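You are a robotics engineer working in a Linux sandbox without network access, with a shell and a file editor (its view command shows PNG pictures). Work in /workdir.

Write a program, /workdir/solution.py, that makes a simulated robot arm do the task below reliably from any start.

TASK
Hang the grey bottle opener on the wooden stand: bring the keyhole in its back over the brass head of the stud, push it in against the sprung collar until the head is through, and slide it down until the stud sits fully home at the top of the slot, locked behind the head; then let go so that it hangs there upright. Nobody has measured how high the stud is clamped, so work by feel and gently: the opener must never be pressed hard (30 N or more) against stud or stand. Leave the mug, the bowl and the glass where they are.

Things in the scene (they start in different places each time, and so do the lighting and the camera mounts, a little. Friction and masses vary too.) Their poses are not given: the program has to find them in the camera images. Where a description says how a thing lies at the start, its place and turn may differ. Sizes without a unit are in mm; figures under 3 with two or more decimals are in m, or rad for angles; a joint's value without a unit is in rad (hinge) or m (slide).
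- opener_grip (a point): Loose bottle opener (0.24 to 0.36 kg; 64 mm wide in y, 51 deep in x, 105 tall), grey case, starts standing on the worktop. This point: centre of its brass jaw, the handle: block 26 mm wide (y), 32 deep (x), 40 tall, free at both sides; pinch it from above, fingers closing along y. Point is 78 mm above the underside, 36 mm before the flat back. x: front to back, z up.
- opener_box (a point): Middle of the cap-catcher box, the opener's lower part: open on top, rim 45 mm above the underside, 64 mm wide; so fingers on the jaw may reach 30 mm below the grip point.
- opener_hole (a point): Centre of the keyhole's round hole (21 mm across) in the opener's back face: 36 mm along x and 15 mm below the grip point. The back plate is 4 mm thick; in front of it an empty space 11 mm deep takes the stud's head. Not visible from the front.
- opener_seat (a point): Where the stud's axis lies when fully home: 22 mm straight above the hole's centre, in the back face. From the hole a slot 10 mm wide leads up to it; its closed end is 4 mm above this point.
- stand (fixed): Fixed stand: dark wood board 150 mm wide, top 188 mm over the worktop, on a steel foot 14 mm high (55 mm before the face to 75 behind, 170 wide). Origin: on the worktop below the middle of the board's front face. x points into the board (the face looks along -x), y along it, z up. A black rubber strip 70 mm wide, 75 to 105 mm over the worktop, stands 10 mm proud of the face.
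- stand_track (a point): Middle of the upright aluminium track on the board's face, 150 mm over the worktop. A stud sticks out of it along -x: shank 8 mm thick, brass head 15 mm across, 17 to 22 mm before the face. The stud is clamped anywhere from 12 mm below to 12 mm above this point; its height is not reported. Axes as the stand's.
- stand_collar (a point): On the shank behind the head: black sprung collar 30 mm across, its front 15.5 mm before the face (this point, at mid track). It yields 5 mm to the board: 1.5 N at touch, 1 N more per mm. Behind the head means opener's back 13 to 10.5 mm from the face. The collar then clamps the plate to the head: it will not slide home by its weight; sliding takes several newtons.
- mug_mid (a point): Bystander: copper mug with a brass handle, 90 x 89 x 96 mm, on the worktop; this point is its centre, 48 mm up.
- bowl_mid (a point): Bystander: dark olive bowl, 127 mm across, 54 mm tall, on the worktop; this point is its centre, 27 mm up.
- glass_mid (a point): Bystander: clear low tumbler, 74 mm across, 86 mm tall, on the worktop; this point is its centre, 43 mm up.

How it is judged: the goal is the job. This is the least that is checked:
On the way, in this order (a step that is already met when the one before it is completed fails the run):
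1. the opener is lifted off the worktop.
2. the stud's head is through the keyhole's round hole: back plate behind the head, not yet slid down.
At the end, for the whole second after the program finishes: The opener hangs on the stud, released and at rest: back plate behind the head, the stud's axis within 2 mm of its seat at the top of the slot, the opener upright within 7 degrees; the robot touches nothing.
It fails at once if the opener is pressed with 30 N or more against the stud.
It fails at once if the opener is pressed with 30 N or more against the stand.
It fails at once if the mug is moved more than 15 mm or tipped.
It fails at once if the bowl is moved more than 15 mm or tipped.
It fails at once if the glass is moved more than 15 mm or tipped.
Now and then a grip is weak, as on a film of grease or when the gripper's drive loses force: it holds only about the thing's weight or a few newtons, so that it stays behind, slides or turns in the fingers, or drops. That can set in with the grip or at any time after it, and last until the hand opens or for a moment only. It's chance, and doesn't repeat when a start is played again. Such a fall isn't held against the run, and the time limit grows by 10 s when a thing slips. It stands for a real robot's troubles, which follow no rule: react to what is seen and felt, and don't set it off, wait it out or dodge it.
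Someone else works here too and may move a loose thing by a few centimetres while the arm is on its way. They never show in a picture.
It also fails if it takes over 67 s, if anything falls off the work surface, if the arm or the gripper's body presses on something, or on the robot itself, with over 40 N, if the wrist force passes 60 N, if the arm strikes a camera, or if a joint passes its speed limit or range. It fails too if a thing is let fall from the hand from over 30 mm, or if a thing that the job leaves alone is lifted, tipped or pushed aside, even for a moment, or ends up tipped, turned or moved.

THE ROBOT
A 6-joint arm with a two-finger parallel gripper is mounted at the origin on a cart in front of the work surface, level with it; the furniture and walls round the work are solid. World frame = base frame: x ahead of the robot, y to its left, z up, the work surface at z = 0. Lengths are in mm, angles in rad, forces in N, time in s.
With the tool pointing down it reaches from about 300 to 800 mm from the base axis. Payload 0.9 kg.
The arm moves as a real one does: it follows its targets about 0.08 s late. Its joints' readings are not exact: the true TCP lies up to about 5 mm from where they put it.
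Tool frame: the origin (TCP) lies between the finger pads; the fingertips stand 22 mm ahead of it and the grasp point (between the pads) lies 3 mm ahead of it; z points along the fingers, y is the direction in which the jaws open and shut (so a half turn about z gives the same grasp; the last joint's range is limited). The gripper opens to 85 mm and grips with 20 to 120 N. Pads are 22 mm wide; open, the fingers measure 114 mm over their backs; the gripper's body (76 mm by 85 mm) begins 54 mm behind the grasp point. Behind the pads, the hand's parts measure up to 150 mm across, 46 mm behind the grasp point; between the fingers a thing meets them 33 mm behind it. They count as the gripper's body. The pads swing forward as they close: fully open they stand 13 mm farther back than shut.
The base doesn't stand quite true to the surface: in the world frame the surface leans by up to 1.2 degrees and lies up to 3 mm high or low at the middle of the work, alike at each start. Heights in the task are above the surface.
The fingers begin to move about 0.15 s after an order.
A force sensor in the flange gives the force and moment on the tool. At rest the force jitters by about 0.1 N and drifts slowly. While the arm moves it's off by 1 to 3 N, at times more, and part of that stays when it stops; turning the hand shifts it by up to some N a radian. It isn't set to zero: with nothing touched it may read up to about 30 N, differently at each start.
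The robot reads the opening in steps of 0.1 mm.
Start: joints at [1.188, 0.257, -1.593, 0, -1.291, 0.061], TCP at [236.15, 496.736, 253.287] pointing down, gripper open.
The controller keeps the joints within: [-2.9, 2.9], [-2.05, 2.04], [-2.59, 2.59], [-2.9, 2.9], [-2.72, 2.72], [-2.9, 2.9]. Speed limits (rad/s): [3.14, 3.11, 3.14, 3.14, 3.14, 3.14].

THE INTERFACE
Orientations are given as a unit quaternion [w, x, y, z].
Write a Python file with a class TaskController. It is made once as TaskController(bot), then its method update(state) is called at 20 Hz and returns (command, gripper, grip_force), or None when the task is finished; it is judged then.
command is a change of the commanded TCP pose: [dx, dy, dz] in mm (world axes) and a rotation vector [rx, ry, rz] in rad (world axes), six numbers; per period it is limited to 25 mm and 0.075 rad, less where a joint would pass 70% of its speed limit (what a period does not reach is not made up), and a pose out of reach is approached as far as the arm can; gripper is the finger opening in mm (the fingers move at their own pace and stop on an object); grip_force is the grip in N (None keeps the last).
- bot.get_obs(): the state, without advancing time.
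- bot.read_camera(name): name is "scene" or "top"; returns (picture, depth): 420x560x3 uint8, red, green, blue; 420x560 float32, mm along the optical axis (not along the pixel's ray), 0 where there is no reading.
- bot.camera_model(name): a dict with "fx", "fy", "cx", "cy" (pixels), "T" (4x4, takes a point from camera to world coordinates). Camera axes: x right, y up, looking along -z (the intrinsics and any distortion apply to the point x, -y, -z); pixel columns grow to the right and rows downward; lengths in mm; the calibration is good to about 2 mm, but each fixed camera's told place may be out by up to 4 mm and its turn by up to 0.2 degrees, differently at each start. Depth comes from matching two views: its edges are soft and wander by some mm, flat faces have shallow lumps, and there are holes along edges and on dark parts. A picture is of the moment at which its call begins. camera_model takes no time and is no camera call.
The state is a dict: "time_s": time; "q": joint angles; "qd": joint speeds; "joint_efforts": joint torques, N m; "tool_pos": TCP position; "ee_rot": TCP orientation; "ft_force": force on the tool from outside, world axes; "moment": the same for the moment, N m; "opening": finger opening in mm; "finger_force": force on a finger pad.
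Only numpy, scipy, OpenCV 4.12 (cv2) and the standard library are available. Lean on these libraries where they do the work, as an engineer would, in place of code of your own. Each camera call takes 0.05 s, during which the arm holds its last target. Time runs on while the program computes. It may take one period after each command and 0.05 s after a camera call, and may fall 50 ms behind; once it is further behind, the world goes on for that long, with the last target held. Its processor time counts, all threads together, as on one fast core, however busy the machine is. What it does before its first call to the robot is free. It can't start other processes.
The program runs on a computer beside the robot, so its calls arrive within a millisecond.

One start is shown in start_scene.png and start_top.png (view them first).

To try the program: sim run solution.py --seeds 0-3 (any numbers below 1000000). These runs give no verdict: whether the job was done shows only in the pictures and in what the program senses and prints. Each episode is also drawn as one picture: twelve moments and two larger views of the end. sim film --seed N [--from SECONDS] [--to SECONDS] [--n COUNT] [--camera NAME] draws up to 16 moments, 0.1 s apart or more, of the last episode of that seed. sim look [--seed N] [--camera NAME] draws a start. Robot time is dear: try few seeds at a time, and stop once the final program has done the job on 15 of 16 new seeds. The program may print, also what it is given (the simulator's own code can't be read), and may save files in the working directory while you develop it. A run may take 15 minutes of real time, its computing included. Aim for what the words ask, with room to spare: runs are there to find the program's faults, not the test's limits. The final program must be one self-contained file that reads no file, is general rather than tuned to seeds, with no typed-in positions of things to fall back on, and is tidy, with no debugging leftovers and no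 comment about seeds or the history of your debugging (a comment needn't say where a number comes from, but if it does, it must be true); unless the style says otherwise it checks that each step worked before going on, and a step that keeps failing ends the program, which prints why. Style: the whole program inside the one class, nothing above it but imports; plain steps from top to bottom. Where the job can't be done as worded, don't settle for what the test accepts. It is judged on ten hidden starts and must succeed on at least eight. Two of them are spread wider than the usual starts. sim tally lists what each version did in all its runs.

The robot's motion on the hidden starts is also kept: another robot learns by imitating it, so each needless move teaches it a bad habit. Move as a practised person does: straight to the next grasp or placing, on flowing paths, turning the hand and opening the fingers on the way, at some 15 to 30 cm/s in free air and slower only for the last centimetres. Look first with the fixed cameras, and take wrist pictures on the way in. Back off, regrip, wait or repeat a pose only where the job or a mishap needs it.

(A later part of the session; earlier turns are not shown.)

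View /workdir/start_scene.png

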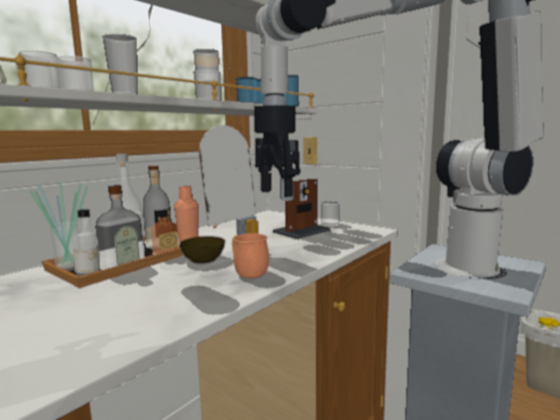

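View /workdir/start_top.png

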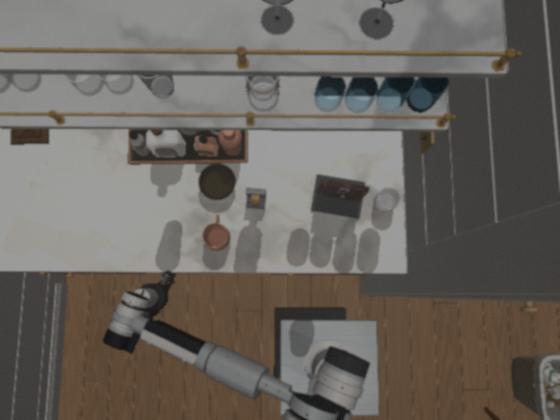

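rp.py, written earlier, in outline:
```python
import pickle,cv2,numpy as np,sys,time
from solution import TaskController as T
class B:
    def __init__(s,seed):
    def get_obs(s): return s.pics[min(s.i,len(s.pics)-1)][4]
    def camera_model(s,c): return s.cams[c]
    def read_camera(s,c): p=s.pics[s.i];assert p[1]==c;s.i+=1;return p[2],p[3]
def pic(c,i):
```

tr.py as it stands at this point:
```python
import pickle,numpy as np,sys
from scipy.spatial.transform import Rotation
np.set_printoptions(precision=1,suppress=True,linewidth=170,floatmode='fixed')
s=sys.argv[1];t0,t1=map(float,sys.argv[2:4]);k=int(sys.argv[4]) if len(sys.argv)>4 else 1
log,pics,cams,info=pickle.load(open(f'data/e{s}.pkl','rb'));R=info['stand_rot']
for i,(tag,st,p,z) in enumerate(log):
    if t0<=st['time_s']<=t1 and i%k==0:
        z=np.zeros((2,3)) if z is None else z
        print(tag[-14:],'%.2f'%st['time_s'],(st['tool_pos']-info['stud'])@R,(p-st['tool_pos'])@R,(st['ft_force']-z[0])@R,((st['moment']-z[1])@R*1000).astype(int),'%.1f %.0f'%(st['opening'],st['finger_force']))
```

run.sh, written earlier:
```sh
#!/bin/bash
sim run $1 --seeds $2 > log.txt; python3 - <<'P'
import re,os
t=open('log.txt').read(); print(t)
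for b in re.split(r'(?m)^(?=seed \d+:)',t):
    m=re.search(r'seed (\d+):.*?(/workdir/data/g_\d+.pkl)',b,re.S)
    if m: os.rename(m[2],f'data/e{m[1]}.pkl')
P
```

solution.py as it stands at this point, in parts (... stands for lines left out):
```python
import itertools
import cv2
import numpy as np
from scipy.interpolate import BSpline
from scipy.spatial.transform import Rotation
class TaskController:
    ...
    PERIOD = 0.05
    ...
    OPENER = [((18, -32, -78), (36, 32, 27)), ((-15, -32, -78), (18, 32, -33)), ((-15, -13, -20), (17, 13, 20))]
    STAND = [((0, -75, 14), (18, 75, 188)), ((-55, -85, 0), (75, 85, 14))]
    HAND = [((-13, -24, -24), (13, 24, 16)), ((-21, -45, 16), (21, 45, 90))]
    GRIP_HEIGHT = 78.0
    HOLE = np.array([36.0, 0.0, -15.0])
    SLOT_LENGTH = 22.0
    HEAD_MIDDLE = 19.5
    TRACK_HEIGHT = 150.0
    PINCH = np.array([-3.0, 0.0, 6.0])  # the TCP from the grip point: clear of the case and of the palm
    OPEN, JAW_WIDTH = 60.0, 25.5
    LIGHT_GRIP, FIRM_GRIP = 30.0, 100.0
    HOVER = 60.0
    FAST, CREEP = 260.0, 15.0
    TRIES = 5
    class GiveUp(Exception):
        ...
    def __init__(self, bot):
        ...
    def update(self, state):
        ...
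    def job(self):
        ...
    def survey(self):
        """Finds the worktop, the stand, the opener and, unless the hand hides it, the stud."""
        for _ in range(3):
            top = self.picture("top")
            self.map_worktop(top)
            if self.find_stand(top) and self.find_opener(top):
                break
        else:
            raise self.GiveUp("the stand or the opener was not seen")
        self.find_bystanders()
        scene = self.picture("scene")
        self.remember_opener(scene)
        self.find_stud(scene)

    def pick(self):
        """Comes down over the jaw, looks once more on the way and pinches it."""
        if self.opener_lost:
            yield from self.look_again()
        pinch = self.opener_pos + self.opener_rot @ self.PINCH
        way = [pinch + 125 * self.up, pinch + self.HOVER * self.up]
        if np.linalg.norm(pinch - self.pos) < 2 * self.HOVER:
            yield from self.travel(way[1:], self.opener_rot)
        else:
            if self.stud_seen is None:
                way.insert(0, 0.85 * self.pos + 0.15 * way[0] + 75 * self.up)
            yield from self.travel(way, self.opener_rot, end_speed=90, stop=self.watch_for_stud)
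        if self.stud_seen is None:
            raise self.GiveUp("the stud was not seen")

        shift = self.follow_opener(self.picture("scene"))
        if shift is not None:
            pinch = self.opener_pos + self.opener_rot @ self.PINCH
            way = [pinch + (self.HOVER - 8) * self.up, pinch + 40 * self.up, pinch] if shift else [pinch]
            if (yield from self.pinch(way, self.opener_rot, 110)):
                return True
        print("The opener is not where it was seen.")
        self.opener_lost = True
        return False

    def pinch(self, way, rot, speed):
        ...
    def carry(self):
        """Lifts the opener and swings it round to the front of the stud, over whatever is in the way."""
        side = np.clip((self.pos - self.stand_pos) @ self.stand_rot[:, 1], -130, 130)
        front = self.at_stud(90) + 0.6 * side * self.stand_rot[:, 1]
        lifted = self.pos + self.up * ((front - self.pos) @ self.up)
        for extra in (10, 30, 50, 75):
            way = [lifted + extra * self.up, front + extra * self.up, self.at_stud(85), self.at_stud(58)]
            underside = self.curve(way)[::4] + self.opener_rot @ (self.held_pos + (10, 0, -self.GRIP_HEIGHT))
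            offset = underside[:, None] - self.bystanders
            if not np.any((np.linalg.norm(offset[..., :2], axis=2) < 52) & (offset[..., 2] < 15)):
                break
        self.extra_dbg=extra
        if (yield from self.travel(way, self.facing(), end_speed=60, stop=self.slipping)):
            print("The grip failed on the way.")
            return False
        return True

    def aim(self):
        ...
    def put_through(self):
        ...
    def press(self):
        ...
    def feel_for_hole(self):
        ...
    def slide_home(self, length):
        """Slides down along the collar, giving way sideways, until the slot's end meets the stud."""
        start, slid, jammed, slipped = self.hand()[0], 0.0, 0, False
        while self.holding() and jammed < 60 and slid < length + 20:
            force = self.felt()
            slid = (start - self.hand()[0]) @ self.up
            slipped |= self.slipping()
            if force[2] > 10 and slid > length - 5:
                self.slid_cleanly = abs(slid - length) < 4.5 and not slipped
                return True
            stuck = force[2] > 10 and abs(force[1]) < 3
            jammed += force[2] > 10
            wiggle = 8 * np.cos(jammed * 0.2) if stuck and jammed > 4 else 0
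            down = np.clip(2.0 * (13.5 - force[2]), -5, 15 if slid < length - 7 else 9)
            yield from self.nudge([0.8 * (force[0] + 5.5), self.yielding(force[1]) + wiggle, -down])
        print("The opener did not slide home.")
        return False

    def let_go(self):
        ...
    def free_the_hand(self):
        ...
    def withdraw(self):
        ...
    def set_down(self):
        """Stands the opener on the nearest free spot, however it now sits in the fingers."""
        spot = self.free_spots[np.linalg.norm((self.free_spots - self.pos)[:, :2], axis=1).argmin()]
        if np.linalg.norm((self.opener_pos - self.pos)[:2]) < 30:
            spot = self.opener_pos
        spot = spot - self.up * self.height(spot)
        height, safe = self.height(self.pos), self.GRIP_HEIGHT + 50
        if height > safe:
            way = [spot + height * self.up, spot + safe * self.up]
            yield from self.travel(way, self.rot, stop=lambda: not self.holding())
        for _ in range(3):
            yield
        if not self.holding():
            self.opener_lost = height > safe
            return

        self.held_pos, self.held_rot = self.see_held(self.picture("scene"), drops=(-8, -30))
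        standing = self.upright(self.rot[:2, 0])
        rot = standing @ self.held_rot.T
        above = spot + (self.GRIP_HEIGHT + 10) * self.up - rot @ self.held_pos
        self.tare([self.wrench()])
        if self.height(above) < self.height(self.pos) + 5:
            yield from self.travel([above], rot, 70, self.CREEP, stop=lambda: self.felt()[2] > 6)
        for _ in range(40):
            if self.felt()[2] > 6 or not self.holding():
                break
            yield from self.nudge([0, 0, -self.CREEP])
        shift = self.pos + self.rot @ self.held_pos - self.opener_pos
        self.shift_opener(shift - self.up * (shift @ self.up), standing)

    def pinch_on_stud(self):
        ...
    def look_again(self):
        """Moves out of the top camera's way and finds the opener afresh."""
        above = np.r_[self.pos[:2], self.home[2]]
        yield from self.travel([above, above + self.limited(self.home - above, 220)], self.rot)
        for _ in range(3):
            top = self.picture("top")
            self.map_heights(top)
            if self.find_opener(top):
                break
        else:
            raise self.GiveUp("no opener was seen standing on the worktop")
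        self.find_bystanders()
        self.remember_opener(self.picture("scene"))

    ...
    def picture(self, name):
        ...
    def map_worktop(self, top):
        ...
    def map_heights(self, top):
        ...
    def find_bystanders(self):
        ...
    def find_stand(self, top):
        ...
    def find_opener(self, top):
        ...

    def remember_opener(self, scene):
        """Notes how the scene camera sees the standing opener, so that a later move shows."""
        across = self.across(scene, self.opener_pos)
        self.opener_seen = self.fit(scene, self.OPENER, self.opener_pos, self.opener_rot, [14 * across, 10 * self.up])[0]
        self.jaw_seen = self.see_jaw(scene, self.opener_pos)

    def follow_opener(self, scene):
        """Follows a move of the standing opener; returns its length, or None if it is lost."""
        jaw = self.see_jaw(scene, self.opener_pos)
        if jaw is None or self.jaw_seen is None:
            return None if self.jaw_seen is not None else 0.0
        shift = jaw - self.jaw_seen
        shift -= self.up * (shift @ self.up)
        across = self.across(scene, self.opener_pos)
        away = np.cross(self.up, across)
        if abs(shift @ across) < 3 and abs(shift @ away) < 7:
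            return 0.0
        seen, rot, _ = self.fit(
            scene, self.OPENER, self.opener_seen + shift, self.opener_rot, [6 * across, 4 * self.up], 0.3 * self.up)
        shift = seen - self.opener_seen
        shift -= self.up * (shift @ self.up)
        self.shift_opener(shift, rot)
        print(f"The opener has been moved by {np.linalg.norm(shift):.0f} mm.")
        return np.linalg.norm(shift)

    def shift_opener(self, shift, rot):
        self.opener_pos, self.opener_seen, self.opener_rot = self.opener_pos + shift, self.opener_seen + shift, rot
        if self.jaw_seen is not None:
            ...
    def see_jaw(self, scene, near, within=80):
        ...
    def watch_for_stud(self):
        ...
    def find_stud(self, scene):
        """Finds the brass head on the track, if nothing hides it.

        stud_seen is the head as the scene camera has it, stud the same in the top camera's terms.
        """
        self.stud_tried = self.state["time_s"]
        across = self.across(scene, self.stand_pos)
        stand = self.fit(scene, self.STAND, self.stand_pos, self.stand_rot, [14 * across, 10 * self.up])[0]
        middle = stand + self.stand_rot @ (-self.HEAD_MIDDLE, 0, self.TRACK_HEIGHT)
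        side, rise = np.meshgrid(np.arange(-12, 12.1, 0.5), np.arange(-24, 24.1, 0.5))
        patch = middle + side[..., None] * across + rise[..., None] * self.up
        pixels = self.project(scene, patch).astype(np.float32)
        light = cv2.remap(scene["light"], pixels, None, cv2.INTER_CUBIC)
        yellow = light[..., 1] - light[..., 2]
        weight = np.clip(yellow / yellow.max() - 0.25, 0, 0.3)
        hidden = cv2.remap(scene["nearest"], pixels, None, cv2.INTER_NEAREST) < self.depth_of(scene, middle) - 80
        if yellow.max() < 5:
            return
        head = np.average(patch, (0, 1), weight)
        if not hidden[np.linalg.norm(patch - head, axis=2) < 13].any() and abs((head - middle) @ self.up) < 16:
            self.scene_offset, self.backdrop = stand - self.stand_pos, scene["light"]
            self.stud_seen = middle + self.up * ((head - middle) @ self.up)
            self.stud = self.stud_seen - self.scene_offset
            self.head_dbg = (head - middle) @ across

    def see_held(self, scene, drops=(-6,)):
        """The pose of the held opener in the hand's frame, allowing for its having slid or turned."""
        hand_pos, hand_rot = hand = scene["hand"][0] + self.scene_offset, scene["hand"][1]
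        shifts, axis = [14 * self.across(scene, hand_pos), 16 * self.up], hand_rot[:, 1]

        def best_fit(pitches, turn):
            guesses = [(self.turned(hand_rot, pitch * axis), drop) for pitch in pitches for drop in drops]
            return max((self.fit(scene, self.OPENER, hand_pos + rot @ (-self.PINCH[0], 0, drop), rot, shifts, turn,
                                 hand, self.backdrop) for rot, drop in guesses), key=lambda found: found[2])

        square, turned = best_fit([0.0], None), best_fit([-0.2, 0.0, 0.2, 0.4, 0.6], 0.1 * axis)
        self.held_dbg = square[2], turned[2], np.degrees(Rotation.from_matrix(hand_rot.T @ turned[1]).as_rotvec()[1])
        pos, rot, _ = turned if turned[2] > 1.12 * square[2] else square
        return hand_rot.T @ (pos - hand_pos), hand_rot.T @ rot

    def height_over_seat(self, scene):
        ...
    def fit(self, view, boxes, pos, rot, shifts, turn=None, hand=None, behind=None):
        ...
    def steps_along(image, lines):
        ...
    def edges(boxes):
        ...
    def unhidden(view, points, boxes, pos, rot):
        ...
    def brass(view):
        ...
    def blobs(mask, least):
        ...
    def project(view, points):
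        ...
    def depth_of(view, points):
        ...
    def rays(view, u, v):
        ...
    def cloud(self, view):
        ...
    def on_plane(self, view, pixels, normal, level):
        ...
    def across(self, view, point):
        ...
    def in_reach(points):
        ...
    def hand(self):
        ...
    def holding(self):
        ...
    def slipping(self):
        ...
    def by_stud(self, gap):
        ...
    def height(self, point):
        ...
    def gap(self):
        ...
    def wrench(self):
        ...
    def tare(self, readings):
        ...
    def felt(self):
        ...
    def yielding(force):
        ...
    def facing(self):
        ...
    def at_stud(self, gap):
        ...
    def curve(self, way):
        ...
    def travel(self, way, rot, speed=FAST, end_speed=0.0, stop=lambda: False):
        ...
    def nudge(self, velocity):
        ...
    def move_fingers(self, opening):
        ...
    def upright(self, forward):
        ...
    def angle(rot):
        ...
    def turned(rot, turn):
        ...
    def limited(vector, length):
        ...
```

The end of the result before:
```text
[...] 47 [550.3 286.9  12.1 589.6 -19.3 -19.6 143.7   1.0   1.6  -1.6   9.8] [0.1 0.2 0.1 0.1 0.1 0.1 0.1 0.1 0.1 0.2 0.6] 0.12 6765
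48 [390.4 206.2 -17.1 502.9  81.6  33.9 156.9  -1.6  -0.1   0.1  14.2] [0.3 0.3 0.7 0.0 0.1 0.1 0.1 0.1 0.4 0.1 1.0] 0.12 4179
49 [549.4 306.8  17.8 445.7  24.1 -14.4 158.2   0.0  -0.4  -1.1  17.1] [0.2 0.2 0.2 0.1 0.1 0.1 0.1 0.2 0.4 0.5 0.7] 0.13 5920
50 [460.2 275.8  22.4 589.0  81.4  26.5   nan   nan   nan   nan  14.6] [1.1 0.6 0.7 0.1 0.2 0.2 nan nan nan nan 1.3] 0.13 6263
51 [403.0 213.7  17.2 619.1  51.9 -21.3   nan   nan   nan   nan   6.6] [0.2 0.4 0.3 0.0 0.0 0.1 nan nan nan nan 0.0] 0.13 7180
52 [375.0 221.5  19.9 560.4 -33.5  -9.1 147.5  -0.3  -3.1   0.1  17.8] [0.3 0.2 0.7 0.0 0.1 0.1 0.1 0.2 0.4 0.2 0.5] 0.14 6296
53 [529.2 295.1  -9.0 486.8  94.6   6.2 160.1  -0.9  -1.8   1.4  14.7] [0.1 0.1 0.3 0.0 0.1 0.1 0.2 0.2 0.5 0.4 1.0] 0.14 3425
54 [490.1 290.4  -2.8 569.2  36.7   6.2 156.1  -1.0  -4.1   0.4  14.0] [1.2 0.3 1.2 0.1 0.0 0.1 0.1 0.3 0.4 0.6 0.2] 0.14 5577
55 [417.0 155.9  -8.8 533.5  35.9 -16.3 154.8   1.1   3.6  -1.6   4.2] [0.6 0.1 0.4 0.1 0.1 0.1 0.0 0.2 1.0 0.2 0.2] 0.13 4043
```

```bash
cd /workdir; python3 - <<'E'
exec(open('ed.py').read())
F("remember_opener","")
R("""        self.remember_opener(scene)
""","""        self.jaw_seen = self.see_jaw(scene, self.opener_pos)
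""")
R("""self.remember_opener(self.picture("scene"))""","""self.jaw_seen = self.see_jaw(self.picture("scene"), self.opener_pos)""")
F("follow_opener",'''
    def follow_opener(self, scene):
        """Follows a move of the standing opener by its jaw; returns the move's length, or None if it is gone."""
        if self.jaw_seen is None:
            return 0.0
        jaw = self.see_jaw(scene, self.opener_pos)
        if jaw is None:
            return None
        shift, across = jaw - self.jaw_seen, self.across(scene, jaw)
        if abs(shift @ across) < 3 and np.linalg.norm(shift) < 7:
            return 0.0
        self.shift_opener(shift)
        seen = self.opener_pos + across * ((jaw - self.opener_pos) @ across)
        self.opener_rot = self.fit(scene, self.OPENER, seen, self.opener_rot, [3 * across, 8 * self.up], 0.3 * self.up)[1]
        print(f"The opener has been moved by {np.linalg.norm(shift):.0f} mm.")
        return np.linalg.norm(shift)
''')
F("shift_opener",'''
    def shift_opener(self, shift):
        shift = shift - self.up * (shift @ self.up)
        self.opener_pos = self.opener_pos + shift
        if self.jaw_seen is not None:
            self.jaw_seen = self.jaw_seen + shift
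''')
R("""        shift = self.pos + self.rot @ self.held_pos - self.opener_pos
        self.shift_opener(shift - self.up * (shift @ self.up), standing)
""","""        self.shift_opener(self.pos + self.rot @ self.held_pos - self.opener_pos)
        self.opener_rot = standing
""")
R("""        side = np.clip((self.pos - self.stand_pos) @ self.stand_rot[:, 1], -130, 130)
        front = self.at_stud(90) + 0.6 * side * self.stand_rot[:, 1]
        lifted = self.pos + self.up * ((front - self.pos) @ self.up)
""","""        forward, side, _ = (self.pos - self.stand_pos) @ self.stand_rot
        lifted = self.pos + self.up * ((self.at_stud(0) - self.pos) @ self.up)
        if forward < -80:
            side = 0.6 * np.clip(side, -130, 130)
        elif abs(side) > 100:
            side = np.copysign(150, side)
        else:
            lifted -= (forward + 110) * self.stand_rot[:, 0]
        front = self.at_stud(90) + side * self.stand_rot[:, 1]
""")
s=s.replace("\n\n\n    def","\n\n    def")
W()
E
python3 - <<'E'
from rp import *
y=lambda R:np.degrees(np.arctan2(R[1,0],R[0,0]))
for s in(2,3,8,9,13):
    c=T(B(s));c.survey();i=2
    while c.stud_seen is None: c.find_stud(pic(c,i));i+=1
    a=y(c.opener_rot);c.follow_opener(pic(c,i));print(s,a,y(c.opener_rot))
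E
./run.sh dev.py 35,37,39,48,50,11 | grep -v drawn
```

```text
The opener has been moved by 19 mm.
2 2.973572743056945 2.407915821743184
The opener has been moved by 26 mm.
3 -4.734350178243647 -7.8002821118471255
The opener has been moved by 17 mm.
8 -12.387925795486503 -15.778192596594284
The opener has been moved by 22 mm.
9 -0.085599255882492 -2.4923660257128786
The opener has been moved by 32 mm.
13 -11.828526177698253 -13.35043512997889
seed 35: ran (12.87 s, 0.17 s of it while the program computed)
  peaks (forces smoothed over 0.04 s; joint_speed as a share of its limit): {'wrist_N': 15.8, 'joint_speed': 0.25}; upsets: ['opener was moved 22 mm at 1.5 s']
  printed:
    The opener has been moved by 20 mm.
      held [ 6.7  1.1 -7. ] 0.0 [2.69, 2.68, 0.7]
    O [551.  121.1  78.3] S [478.  -24.   -1.6] stud 150.9 extra 10 aim [ 1.6  4.2 -1. ]
    6.53 press.press gap 32.2 yz [0.1 0.8] F [ 0.4 -0.   0.4] open 25.3 ff 97
      give 5.0
    8.28 slide_home gap 11.4 yz [0.6 0. ] F [-8.5 -0.5  1. ] open 25.3 ff 96
    10.43 let_go.move_fingers gap 12.0 yz [  0.8 -23.1] F [-9.9  0.6 10.7] open 25.3 ff 97
      over seat -1.4571453336630076
    The opener hangs on the stud.
    /workdir/data/g_1799225710194849811.pkl
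seed 37: ran (12.04 s, 0.19 s of it while the program computed)
  peaks (forces smoothed over 0.04 s; joint_speed as a share of its limit): {'wrist_N': 14.66, 'joint_speed': 0.3}
  printed:
      held [ 8.1  0.1 -5.8] 0.0 [2.83, 2.83, -0.08]
    O [407.4 269.5  77. ] S [542.4  84.7  -0. ] stud 164.7 extra 10 aim [3.6 5.2 0.2]
    5.49 press.press gap 32.1 yz [0.2 0.7] F [ 0.1  0.1 -0.3] open 25.0 ff 98
      give 4.9
    7.34 slide_home gap 10.5 yz [0.6 0. ] F [-8.9 -0.8  1.7] open 25.0 ff 98
    9.59 let_go.move_fingers gap 10.8 yz [  1.2 -23.3] F [-8.9  3.2 11.7] open 25.0 ff 99
      over seat 0.37429452773604727
    The opener hangs on the stud.
    /workdir/data/g_1799225710095496800.pkl
seed 39: ran (12.08 s, 0.18 s of it while the program computed)
  peaks (forces smoothed over 0.04 s; joint_speed as a share of its limit): {'wrist_N': 15.41, 'joint_speed': 0.28}
  printed:
      held [ 6.2  0.5 -4.5] 0.0 [2.84, 2.85, -0.02]
    O [447.  226.5  77. ] S [539.7  95.8   0.3] stud 144.9 extra 10 aim [1.9 3.6 1.5]
    5.53 press.press gap 32.0 yz [-0.2  0.9] F [0.2 0.1 0.4] open 25.0 ff 98
      give 5.0
    7.38 slide_home gap 11.1 yz [0.4 0.1] F [-9.  -0.4  1.9] open 25.0 ff 98
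    9.63 let_go.move_fingers gap 11.3 yz [  1.4 -23.1] F [-9.5  3.  12.6] open 25.0 ff 99
      over seat -0.3031599788071153
    The opener hangs on the stud.
    /workdir/data/g_1799225710010932859.pkl
seed 48: ran (12.85 s, 0.2 s of it while the program computed)
  peaks (forces smoothed over 0.04 s; joint_speed as a share of its limit): {'wrist_N': 15.74, 'joint_speed': 0.49}; upsets: ['opener was moved 16 mm at 1.4 s']
  printed:
    The opener has been moved by 15 mm.
      held [ 4.4 -0.  -7.2] 0.0 [2.07, 2.11, -0.59]
    O [398.6 217.7  76.6] S [502.9  81.5  -0.4] stud 156.7 extra 10 aim [ 1.2  1.1 -1.2]
    6.20 press.press gap 32.0 yz [0.1 0.8] F [-0.2  0.2 -0.1] open 25.0 ff 98
      give 4.6
    7.95 slide_home gap 10.3 yz [ 0.2 -1. ] F [-9.5 -0.1  0.8] open 25.0 ff 98
    10.40 let_go.move_fingers gap 10.6 yz [  0.4 -26.5] F [-9.3  2.1 11. ] open 25.0 ff 100
      over seat -1.0979338190673136
    The opener hangs on the stud.
    /workdir/data/g_1799225710336484312.pkl
seed 50: ran (12.4 s, 0.15 s of it while the program computed)
  peaks (forces smoothed over 0.04 s; joint_speed as a share of its limit): {'wrist_N': 13.46, 'joint_speed': 0.22}
  printed:
      held [ 4.8  0.4 -8.7] 0.0 [3.16, 3.15, 0.33]
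    O [460.4 276.7  77.9] S [589.   81.3   0.8] stud 141.7 extra 10 aim [ 0.9  2.  -2.7]
    5.60 press.press gap 32.3 yz [-0.   0.8] F [-0.2 -0.2  0. ] open 24.7 ff 98
      give 5.6
    7.50 slide_home gap 11.2 yz [ 0.5 -0.6] F [-8.9  0.2  1.4] open 24.7 ff 98
    9.95 let_go.move_fingers gap 11.4 yz [ -0.6 -25.8] F [-8.2  1.  10.3] open 24.7 ff 99
      over seat -0.36957160670029005
    The opener hangs on the stud.
    /workdir/data/g_1799225721275901506.pkl
seed 11: ran (12.75 s, 0.15 s of it while the program computed)
  peaks (forces smoothed over 0.04 s; joint_speed as a share of its limit): {'wrist_N': 14.82, 'joint_speed': 0.23}
  printed:
      held [ 2.9 -0.3 -3.8] 0.0 [1.96, 2.04, 6.68]
    O [351.7 367.2  76.3] S [518.7   8.7  -0.5] stud 139.3 extra 10 aim [ 0.1 -0.3  2.2]
    5.75 press.press gap 32.0 yz [0.7 0.7] F [0.1 0.  0.2] open 24.7 ff 98
      give 0.8
    6.60 put_through.feel_for_hole gap 22.6 yz [-0.1 -0.2] F [-8.7  0.8  1.7] open 24.7 ff 98
    7.40 press.press gap 21.5 yz [4.2 1.1] F [-0.3  0.2  0.1] open 24.7 ff 98
      give 5.4
    8.55 slide_home gap 11.3 yz [3.7 1.4] F [-8.7  1.1  1.1] open 24.7 ff 98
    10.30 let_go.move_fingers gap 11.4 yz [  3.6 -18.2] F [-8.5 -1.2 10.2] open 24.7 ff 99
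      over seat 0.4980017386396038
    The opener hangs on the stud.
    /workdir/data/g_1799225721380777232.pkl
6 run
```

```bash
cd /workdir; cat > t4.py <<'E'
from rp import *
rows=[]
for s in map(int,sys.argv[1:]):
    c=T(B(s));c.survey();i=2
    while c.stud_seen is None: c.find_stud(pic(c,i));i+=1
    v=pic(c,i+1);p,R=c.see_held(v);hp,hr=v['hand'];hp=hp+c.scene_offset
    log=c.bot.log;st=[x[1] for x in log if x[0].startswith('let_go.m')]
    z=(st[0]['tool_pos']-c.stud)@c.up
    t=c.bot.pics[i+1][4]['time_s'];k=np.argmin([abs(x[1]['time_s']-t) for x in log])
    print(s,'seen',p[2].round(1),'true',(-7-z).round(1),'err %.1f'%(p[2]+7+z),'vel',(log[k][1]['tool_pos']-log[k-1][1]['tool_pos'])@c.stand_rot*20)
    rows.append(tile(c,v,hp+hr@p,hr@R,(hp,hr),22,size=480))
while len(rows)%4: rows.append(rows[0]*0)
cv2.imwrite('a.png',np.vstack([np.hstack(rows[i:i+4]) for i in range(0,len(rows),4)][:3]))
E
python3 t4.py 48 50 11 37 3 7 10 14 0 2 4 5 6 9 12 13 15 35 39; python3 tr.py 48 2 6.2 2 | cut -c1-75
```

View /workdir/a.png

```text
48 seen -7.2 true -1.5 err -5.7 vel [ 83.2 -33.5  -4.2]
50 seen -8.7 true -3.8 err -5.0 vel [ 90.2 -42.2  -7.8]
11 seen -3.8 true -6.4 err 2.6 vel [ 90.1 -30.   -7.8]
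37 seen -5.8 true -3.3 err -2.5 vel [ 78.6 -34.6  -5.5]
3 seen -5.5 true -3.4 err -2.0 vel [103.9 -22.8 -27.6]
7 seen -8.1 true -5.6 err -2.5 vel [104.5 -17.3 -10.5]
10 seen -8.1 true -7.0 err -1.0 vel [ 99.3  -9.3 -12. ]
14 seen -6.9 true -5.8 err -1.1 vel [ 94.2 -29.3  -8. ]
0 seen -6.3 true -5.5 err -0.8 vel [105.  -22.9 -16.6]
2 seen -7.0 true -5.6 err -1.4 vel [ 99.9 -16.1 -10.9]
4 seen -6.2 true -5.9 err -0.3 vel [111.   -8.2  -8.7]
5 seen -6.8 true -4.8 err -1.9 vel [104.8 -20.8 -13.1]
6 seen -5.1 true -3.9 err -1.2 vel [108.4 -22.3 -12. ]
9 seen -8.1 true -8.1 err -0.0 vel [ 94.4 -15.1 -14.4]
12 seen -7.5 true -4.9 err -2.6 vel [ 97.4 -10.4  -7. ]
13 seen -7.3 true -4.8 err -2.5 vel [ 96.8 -32.   -7.6]
15 seen -7.9 true -6.5 err -1.3 vel [109.3 -16.   -8.8]
35 seen -7.0 true -4.7 err -2.3 vel [ 92.5 -36.6  -6.2]
39 seen -4.5 true -2.2 err -2.4 vel [ 98.8 -45.5  -8.8]
pick.travel 2.02 [ -1.4 214.9  35.4] [ -3.1 -19.8 -12.9] [-9.8  7.7 -4.2] [
pick.travel 2.12 [ -2.8 199.2  28.4] [ -3.3 -18.0 -17.1] [-9.4  7.2 -2.9] [
pick.travel 2.23 [ -4.3 184.8  18.3] [ -2.9 -12.8 -19.7] [-9.8  6.4 -2.7] [
pick.travel 2.33 [ -5.7 173.8   5.1] [ -1.8  -4.3 -17.5] [-10.8   5.6  -3.7
pinch.travel 2.42 [ -7.1 169.5  -8.1] [ 4.0  1.1 -7.1] [ 0.3 -0.4  0.1] [-4
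pinch.travel 2.58 [ -6.5 169.4 -14.4] [11.8  3.2 -7.2] [-0.9 -0.8  1.9] [-4
pinch.travel 2.67 [  2.2 171.1 -19.8] [ 5.5  2.1 -9.0] [ 0.4 -0.5  1.4] [ -
pinch.travel 2.77 [  6.9 172.6 -28.0] [  0.7   0.5 -11.5] [-1.1 -0.1  0.7] 
pinch.travel 2.88 [ 10.1 173.0 -35.6] [ -2.4   0.2 -14.8] [0.5 0.5 2.3] [-1
pinch.travel 2.98 [  9.5 173.1 -46.5] [ -1.9   0.1 -14.8] [-0.5  0.2  2.2] 
pinch.travel 3.08 [  8.7 173.2 -58.0] [ -1.0  -0.0 -11.2] [ 0.1 -0.4  0.9] 
pinch.travel 3.17 [  8.0 173.2 -67.4] [-0.3 -0.1 -5.2] [ 0.4 -0.4  0.8] [  
h.move_fingers 3.27 [  7.7 173.3 -72.0] [-0.0 -0.1 -0.7] [0.3 0.2 1.1] [-19
h.move_fingers 3.38 [  7.9 173.3 -72.5] [-0.2 -0.1 -0.2] [-0.0  0.2  1.5] [
h.move_fingers 3.48 [  7.9 173.3 -72.5] [-0.2 -0.1 -0.2] [0.2 0.2 1.2] [  0
h.move_fingers 3.58 [  7.9 173.3 -72.5] [-0.2 -0.1 -0.2] [0.1 0.0 1.6] [-26
h.move_fingers 3.67 [  8.3 173.3 -72.4] [-0.6 -0.1 -0.3] [ 2.7 -0.4  2.1] [
carry.travel 3.77 [  8.3 173.3 -72.4] [-0.6 -0.1  1.7] [0.4 0.7 7.4] [ 120 
carry.travel 3.88 [  8.3 173.2 -72.2] [-0.7 -0.1  8.6] [-0.0  0.8 -2.8] [38
carry.travel 3.98 [  5.2 173.2 -68.6] [ 1.5 -0.2 19.8] [ 0.3  0.3 -3.5] [27
carry.travel 4.08 [  3.4 173.1 -56.0] [ 0.5 -0.7 28.7] [ 1.5  1.1 -2.8] [44
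carry.travel 4.17 [  2.0 173.0 -35.5] [-5.3 -2.0 32.5] [ 1.4  0.5 -2.6] [ 2
carry.travel 4.28 [ -3.4 172.7 -11.3] [-12.6  -4.2  27.5] [ 2.0  0.8 -1.7] 
carry.travel 4.38 [-11.4 170.8  12.0] [-21.4  -5.7  14.9] [ 2.4 -0.8 -0.0] 
carry.travel 4.47 [-26.4 167.6  25.8] [-28.6  -7.0   4.0] [ 1.8 -0.0 -0.1] 
carry.travel 4.58 [-47.5 163.2  30.4] [-30.2 -12.2  -0.9] [ 1.2  0.2 -1.3] 
carry.travel 4.67 [-71.0 155.0  30.4] [-22.7 -20.2  -1.9] [ 0.8  0.6 -1.1] 
carry.travel 4.78 [-88.7 140.4  30.2] [-14.9 -28.4  -3.0] [ 0.1  0.6 -0.8] 
carry.travel 4.88 [-100.0  119.3   29.4] [ -7.0 -32.4  -3.8] [-0.3 -1.0 -1.
carry.travel 4.97 [-107.2   94.7   27.7] [  0.9 -33.1  -3.8] [ 1.1 -0.3 -2.
carry.travel 5.08 [-108.3   69.4   25.7] [  4.9 -31.7  -3.4] [ 1.1 -1.5 -1.
carry.travel 5.17 [-105.9   44.9   23.9] [  7.5 -26.2  -2.9] [ 1.6 -1.4 -1.
carry.travel 5.28 [-101.5   24.5   22.3] [ 10.9 -18.7  -2.1] [ 1.3 -1.8 -0.
carry.travel 5.38 [-94.5   9.9  21.2] [13.1 -9.5 -1.4] [ 1.2 -1.8 -2.0] [-1
carry.travel 5.47 [-85.3   2.6  20.6] [ 7.8 -2.6 -0.8] [ 1.3 -1.8 -2.2] [-9
aim.travel 5.70 [-78.3   0.2  20.1] [14.4 -1.1  0.7] [ 0.0 -0.0 -2.1] [ -1 
aim.travel 5.80 [-68.5  -1.1  22.5] [11.1  0.1 -1.5] [ 1.7 -0.6 -1.5] [-42 
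aim.travel 5.90 [-57.1  -1.6  22.1] [ 1.3  0.6 -1.1] [ 2.9 -0.4 -1.8] [-42 
put_through 6.00 [-55.1  -0.8  20.7] [ 0.9 -0.3  0.3] [ 1.7 -1.1 -1.8] [-6 
put_through 6.10 [-54.3  -0.8  21.3] [ 1.6 -0.3 -0.3] [ 1.8 -0.8 -1.3] [-39
press.press 6.20 [-52.7  -1.0  21.8] [ 1.5 -0.1 -0.8] [-0.2  0.2 -0.1] [ -5
```

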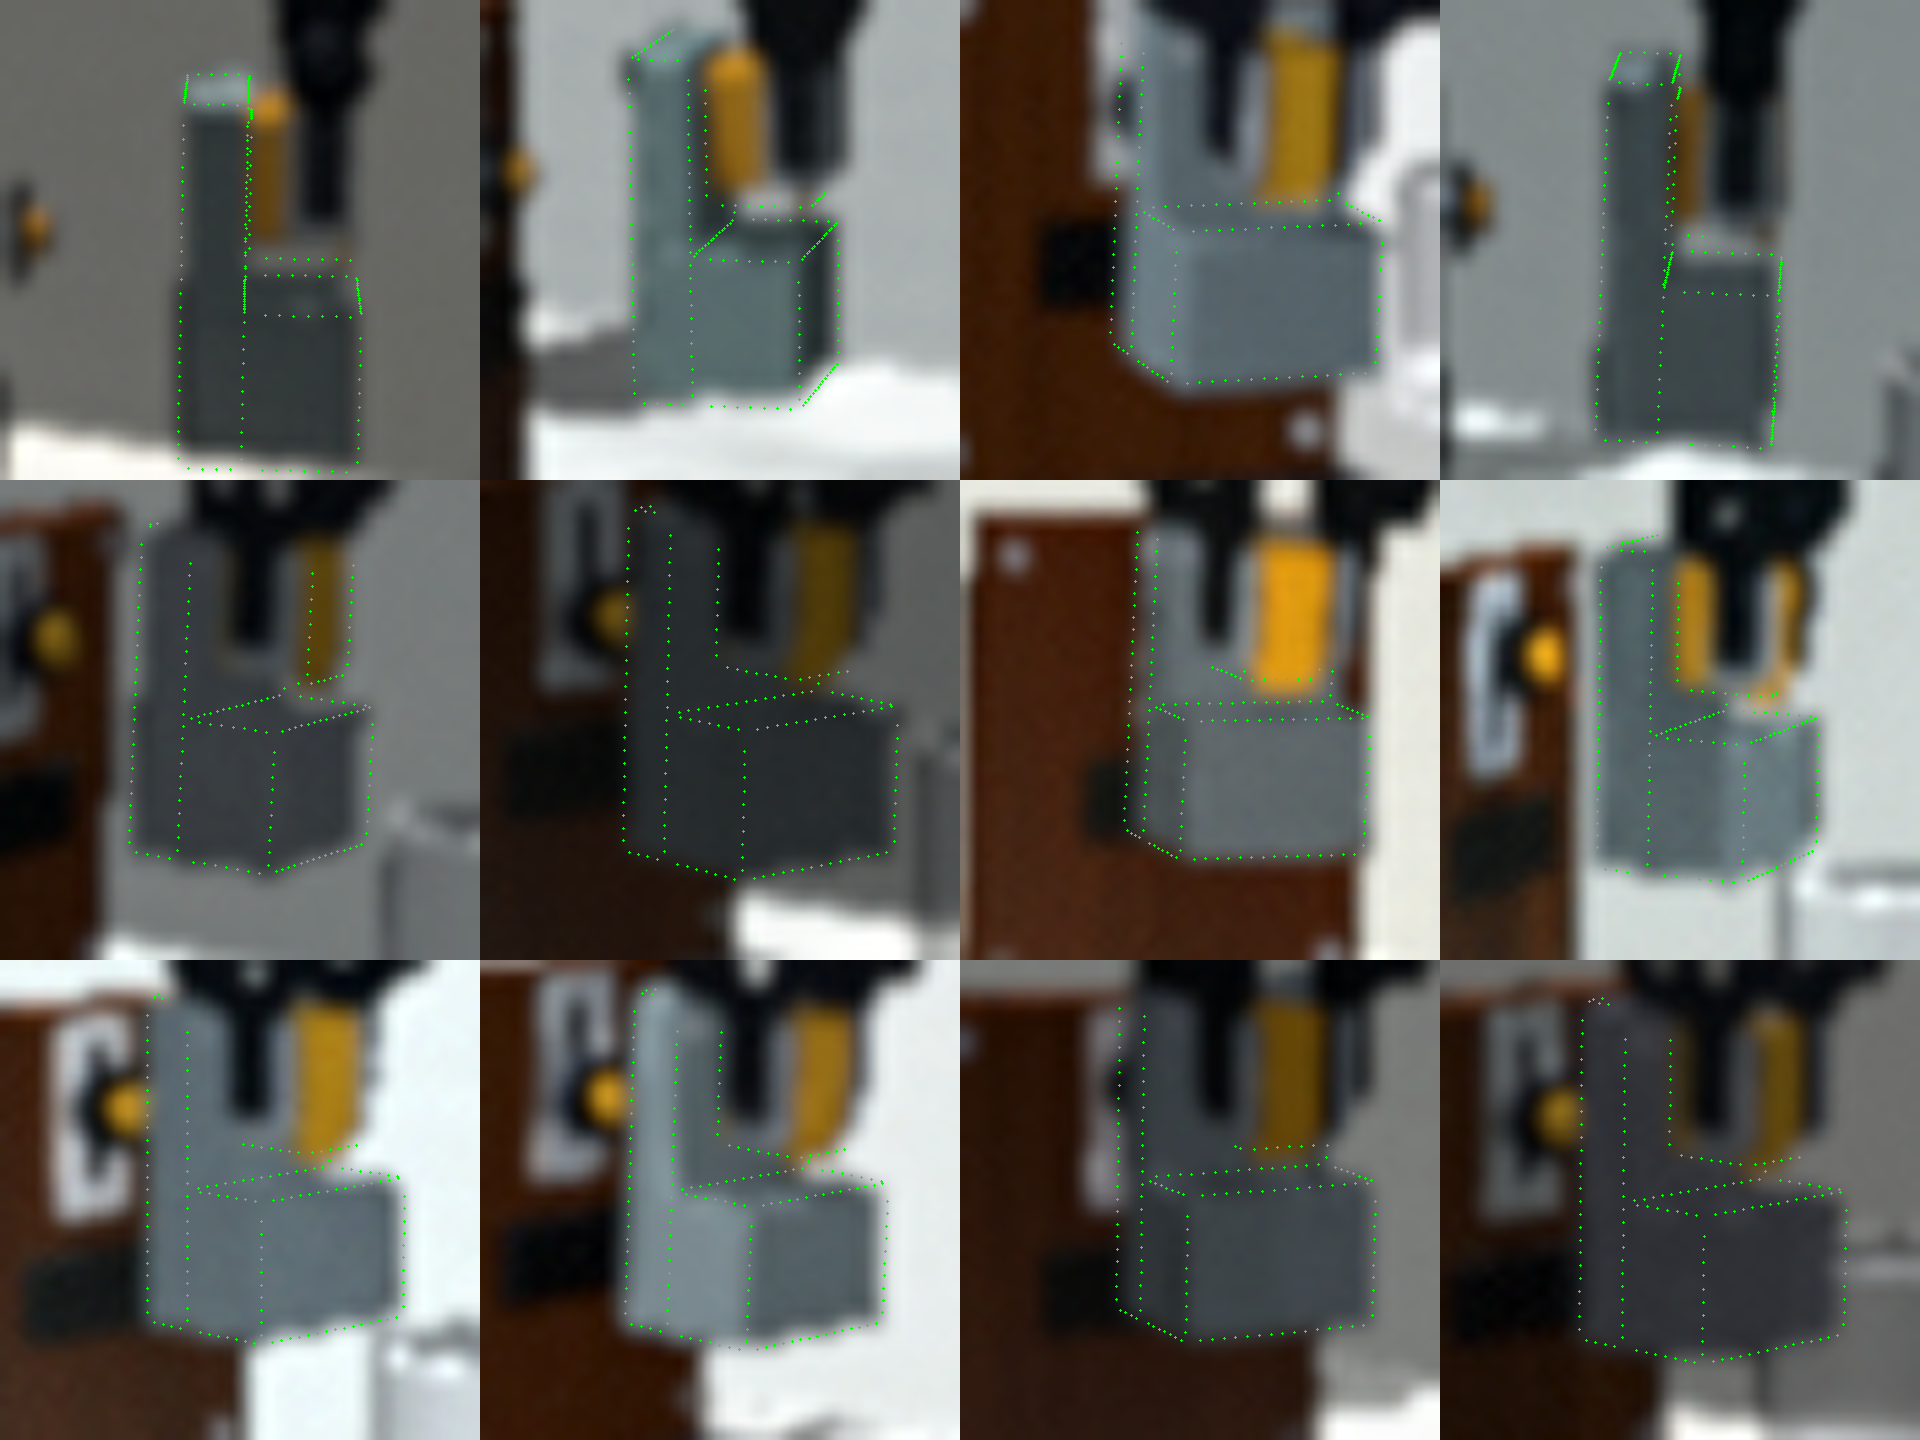

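```bash
cd /workdir; cat > t5.py <<'E'
from rp import *
S=[48,50,11,37,3,7,10,14,0,2,4,5,6,9,12,13,15,35,39]
g,var=float(sys.argv[1]),sys.argv[2]
E=[]
for s in S:
    c=T(B(s));c.linear=((np.arange(256)/255)**g*255).astype('f4')
    if var=='b': c.OPENER=[((18, -31, -77), (35, 31, 27)), ((-14, -31, -77), (18, 31, -34)), ((-15, -13, -20), (17, 13, 20))]
    if var=='c': c.OPENER=[((18, -32, -78), (36, 32, 27)), ((-15, -32, -78), (18, 32, -33)), ((-15, -13, -18), (17, 13, 21)),((-15,-13,-24),(-10,13,-18))]
    c.survey();i=2
    while c.stud_seen is None: c.find_stud(pic(c,i));i+=1
    v=pic(c,i+1);p,R=c.see_held(v);hp,hr=v['hand']
    log=c.bot.log;st=[x[1] for x in log if x[0].startswith('let_go.m')];s0=[x[1] for x in log if x[0].endswith('slide_home')][0]
    e=(st[0]['tool_pos']-c.stud)@c.stand_rot;x=((s0['tool_pos']-c.stud)@c.stand_rot)[0]
    true=np.array([19.5-10.5-36-x,-e[1],-7-e[2]]);h=c.across(v,c.stud)@c.stand_rot
    E.append([(p-true)@h,(p-true)[2],c.held_dbg[1]/c.held_dbg[0],getattr(c,'head_dbg')])
E=np.array(E);np.set_printoptions(precision=2);print(g,var,'mean',E.mean(0),'std',E.std(0),'max',E[:,2].max().round(2),'\n  h',E[:,0].round(1),'\n  v',E[:,1].round(1),np.corrcoef(E[:,0],E[:,3])[0,1].round(2))
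E
for v in a b c; do for g in 1.0 1.4 1.8 2.2; do OMP_NUM_THREADS=1 python3 t5.py $g $v & done; wait; done
```

```text
1.8 a mean [ 0.09 -1.51  1.02 -0.42] std [1.23 1.49 0.02 1.19] max 1.07 
  h [-0.   0.5 -3.1 -1.1  2.2 -0.6 -1.7  2.1 -0.4  1.2 -0.4 -0.1  0.6  1.5  0.6  0.1  0.9 -0.3 -0.1] 
  v [-4.5 -4.8  2.2 -2.2 -1.3 -2.3 -1.2 -1.1 -0.5 -0.9 -0.4 -1.6 -0.9  0.3 -2.  -2.2 -1.3 -2.3 -1.8] -0.13
1.0 a mean [ 0.59 -1.1   1.02  0.32] std [2.63 1.06 0.03 2.26] max 1.11 
  h [-0.3  0.8 -3.2 -0.8  1.7 -0.7 -2.2  2.1 -0.9  7.  -0.7  0.2  0.5  2.2  5.8 -3.6  3.4 -0.4  0.3] 
  v [-3.7 -2.5  0.5 -2.  -0.8 -1.5 -1.7 -0.9 -0.9 -0.4 -0.4 -1.  -0.2  1.2 -0.5 -2.2 -1.2 -1.7 -1. ] 0.6
2.2 a mean [ 0.14 -1.79  1.02 -0.46] std [1.25 1.71 0.02 1.15] max 1.06 
  h [-0.3  0.5 -3.  -1.1  2.5 -0.7 -1.6  2.  -0.4  1.1  0.   0.1  0.7  1.3  0.5  1.3  0.3 -0.3 -0.3] 
  v [-5.7 -5.   2.6 -2.5 -2.  -2.5 -1.  -1.1 -0.8 -1.4 -0.3 -1.9 -1.2 -0.  -2.6 -2.5 -1.3 -2.3 -2.4] -0.1
1.4 a mean [-0.25 -1.48  1.02 -0.41] std [1.92 1.44 0.03 1.31] max 1.13 
  h [-0.4  0.6 -3.  -1.   2.2 -0.6 -2.   2.  -0.8  1.2 -0.6 -0.1  0.6  1.8  0.7 -6.2  1.4 -0.3 -0. ] 
  v [-4.2 -4.4  1.8 -2.1 -1.2 -2.  -1.6 -1.  -0.8 -0.7 -1.  -1.2 -0.7  0.6 -1.6 -3.6 -1.1 -2.  -1.4] -0.15
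1.8 b mean [-0.13 -2.13  1.02 -0.42] std [1.24 1.67 0.04 1.19] max 1.12 
  h [-0.4  0.5 -4.2 -1.   1.3 -0.6 -0.6  1.  -0.6  1.2  0.1 -0.7  0.4  1.   0.1  0.7  1.  -1.2 -0.5] 
  v [-3.9 -5.5  2.6 -2.6 -2.8 -3.  -1.3 -1.7 -1.2 -1.9 -0.4 -2.6 -2.2 -0.1 -3.8 -2.5 -1.3 -2.8 -3.5] -0.02
1.4 b mean [-0.47 -2.29  1.03 -0.41] std [1.56 1.32 0.06 1.31] max 1.23 
  h [-0.6  0.5 -3.2 -0.9  1.2 -0.7 -1.5  1.2 -0.9  0.8 -0.3 -0.9  0.4  1.3  0.1 -5.1  1.2 -1.1 -0.5] 
  v [-3.8 -5.4 -2.3 -2.1 -2.3 -2.8 -1.5 -1.4 -1.3 -1.2 -0.6 -2.5 -1.7  0.2 -3.7 -4.3 -1.3 -2.5 -3.2] -0.1
2.2 b mean [-0.13 -2.35  1.02 -0.46] std [1.01 1.89 0.03 1.15] max 1.09 
  h [-0.6  0.6 -2.9 -1.2  1.4 -0.3 -0.9  0.7 -0.3  1.2 -0.8 -0.3  0.5  0.8  0.3  0.7  0.6 -1.2 -0.7] 
  v [-5.4 -5.8  2.4 -2.7 -3.  -3.2 -1.4 -1.7 -1.1 -2.2  0.6 -2.8 -2.4 -0.4 -4.3 -2.9 -1.5 -2.9 -3.9] -0.14
1.0 b mean [ 0.12 -2.13  1.02  0.32] std [2.63 1.27 0.05 2.26] max 1.21 
  h [-0.5  0.7 -3.8 -0.8  0.6 -1.  -2.3  1.2 -1.   6.4 -0.2 -0.8  0.2  1.6  5.2 -5.1  2.9 -0.9 -0.1] 
  v [-3.3 -5.3 -2.5 -2.1 -1.6 -2.5 -1.5 -1.4 -1.4 -1.  -0.6 -2.2 -1.4  0.2 -3.3 -4.5 -1.3 -2.4 -2.2] 0.57
1.4 c mean [-0.09 -1.26  1.01 -0.41] std [1.4  1.33 0.03 1.31] max 1.1 
  h [-0.4  0.8 -2.9 -1.   2.1 -0.6 -1.9  2.1 -0.7  1.  -0.5 -0.2  0.4  1.6  0.7 -2.6  1.4 -0.7 -0.1] 
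  v [-4.1 -3.8  1.4 -2.7 -0.9 -2.7 -1.7 -0.8  0.   0.  -0.1 -0.7 -0.4  0.1 -1.4 -1.5 -1.3 -2.1 -1.3] -0.06
2.2 c mean [ 0.12 -1.89  1.01 -0.46] std [1.23 1.58 0.02 1.15] max 1.05 
  h [-0.1  0.6 -2.8 -1.2  2.4 -0.8 -1.6  2.1 -0.5  1.2  0.2  0.1  0.4  1.2  0.6  1.3  0.  -0.6 -0.3] 
  v [-5.3 -4.2  2.1 -3.1 -2.1 -3.2 -2.2 -1.   0.  -2.1 -0.  -1.8 -1.1 -0.7 -2.4 -2.3 -1.5 -2.5 -2.5] -0.06
1.8 c mean [ 0.12 -1.56  1.01 -0.42] std [1.23 1.49 0.02 1.19] max 1.05 
  h [ 0.1  0.6 -3.  -1.2  2.2 -0.6 -1.7  2.1 -0.5  1.2 -0.3  0.1  0.4  1.4  0.6  0.9  0.8 -0.6 -0.1] 
  v [-4.7 -4.1  1.7 -3.1 -1.5 -3.2 -2.1 -0.9  0.1 -0.4 -0.2 -1.1 -0.7 -0.2 -2.2 -1.9 -1.3 -2.3 -1.8] -0.08
1.0 c mean [ 0.54 -1.05  1.01  0.32] std [2.68 1.29 0.02 2.26] max 1.08 
  h [-0.3  0.9 -3.3 -0.9  1.7 -0.7 -2.1  2.1 -0.8  7.  -0.5  0.1  0.3  2.1  5.8 -4.1  3.4 -0.6  0.3] 
  v [-3.7 -3.6  0.7 -2.2 -0.8 -2.8 -1.9 -0.7  0.  -0.3 -0.2  0.4  0.2  0.7 -0.5 -1.4 -1.1 -1.9 -1. ] 0.6
```

```bash
cd /workdir; python3 - <<'E'
exec(open('ed.py').read())
R("self.backdrop = stand - self.stand_pos, scene[\"light\"]","self.backdrop = stand - self.stand_pos, np.float32(scene[\"colour\"])")
R("""        shifts, axis = [14 *""","""        scene = dict(scene, light=np.float32(scene["colour"]))  # grey on grey: plain colours place the edges best
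        shifts, axis = [14 *""")
R("slid > length - 5:","slid > length - 7:")
R("15 if slid < length - 7 else 9","15 if slid < length - 6 else 9")
W()
E
for v in a c; do OMP_NUM_THREADS=1 python3 t5.py 2.2 $v; done
```

```text
2.2 a mean [-0.21 -1.41  1.02 -0.46] std [1.54 1.11 0.03 1.15] max 1.11 
  h [-0.1  0.4 -3.5 -1.1  2.4 -0.6 -2.2  2.  -0.8  0.8 -0.3  0.3  0.5  1.9  0.3 -3.4 -0.1 -0.3 -0.2] 
  v [-4.2 -1.9  0.9 -2.3 -1.5 -2.  -1.7 -1.1 -0.8 -0.8 -0.7 -1.8 -0.8  0.6 -0.8 -2.5 -1.5 -2.4 -1.6] -0.32
2.2 c mean [-0.72 -1.57  1.02 -0.46] std [2.33 1.52 0.05 1.15] max 1.2 
  h [-0.1  0.5 -3.5 -1.2  2.2 -0.6 -2.   2.  -0.8  0.7 -0.4  0.1  0.4  1.8 -8.1 -4.  -0.1 -0.5 -0.2] 
  v [-4.9 -4.   1.2 -3.  -1.4 -3.1 -1.7 -0.9 -0.3 -0.  -0.3 -0.5 -0.6  0.1 -3.  -1.6 -1.4 -2.6 -1.6] -0.09
```

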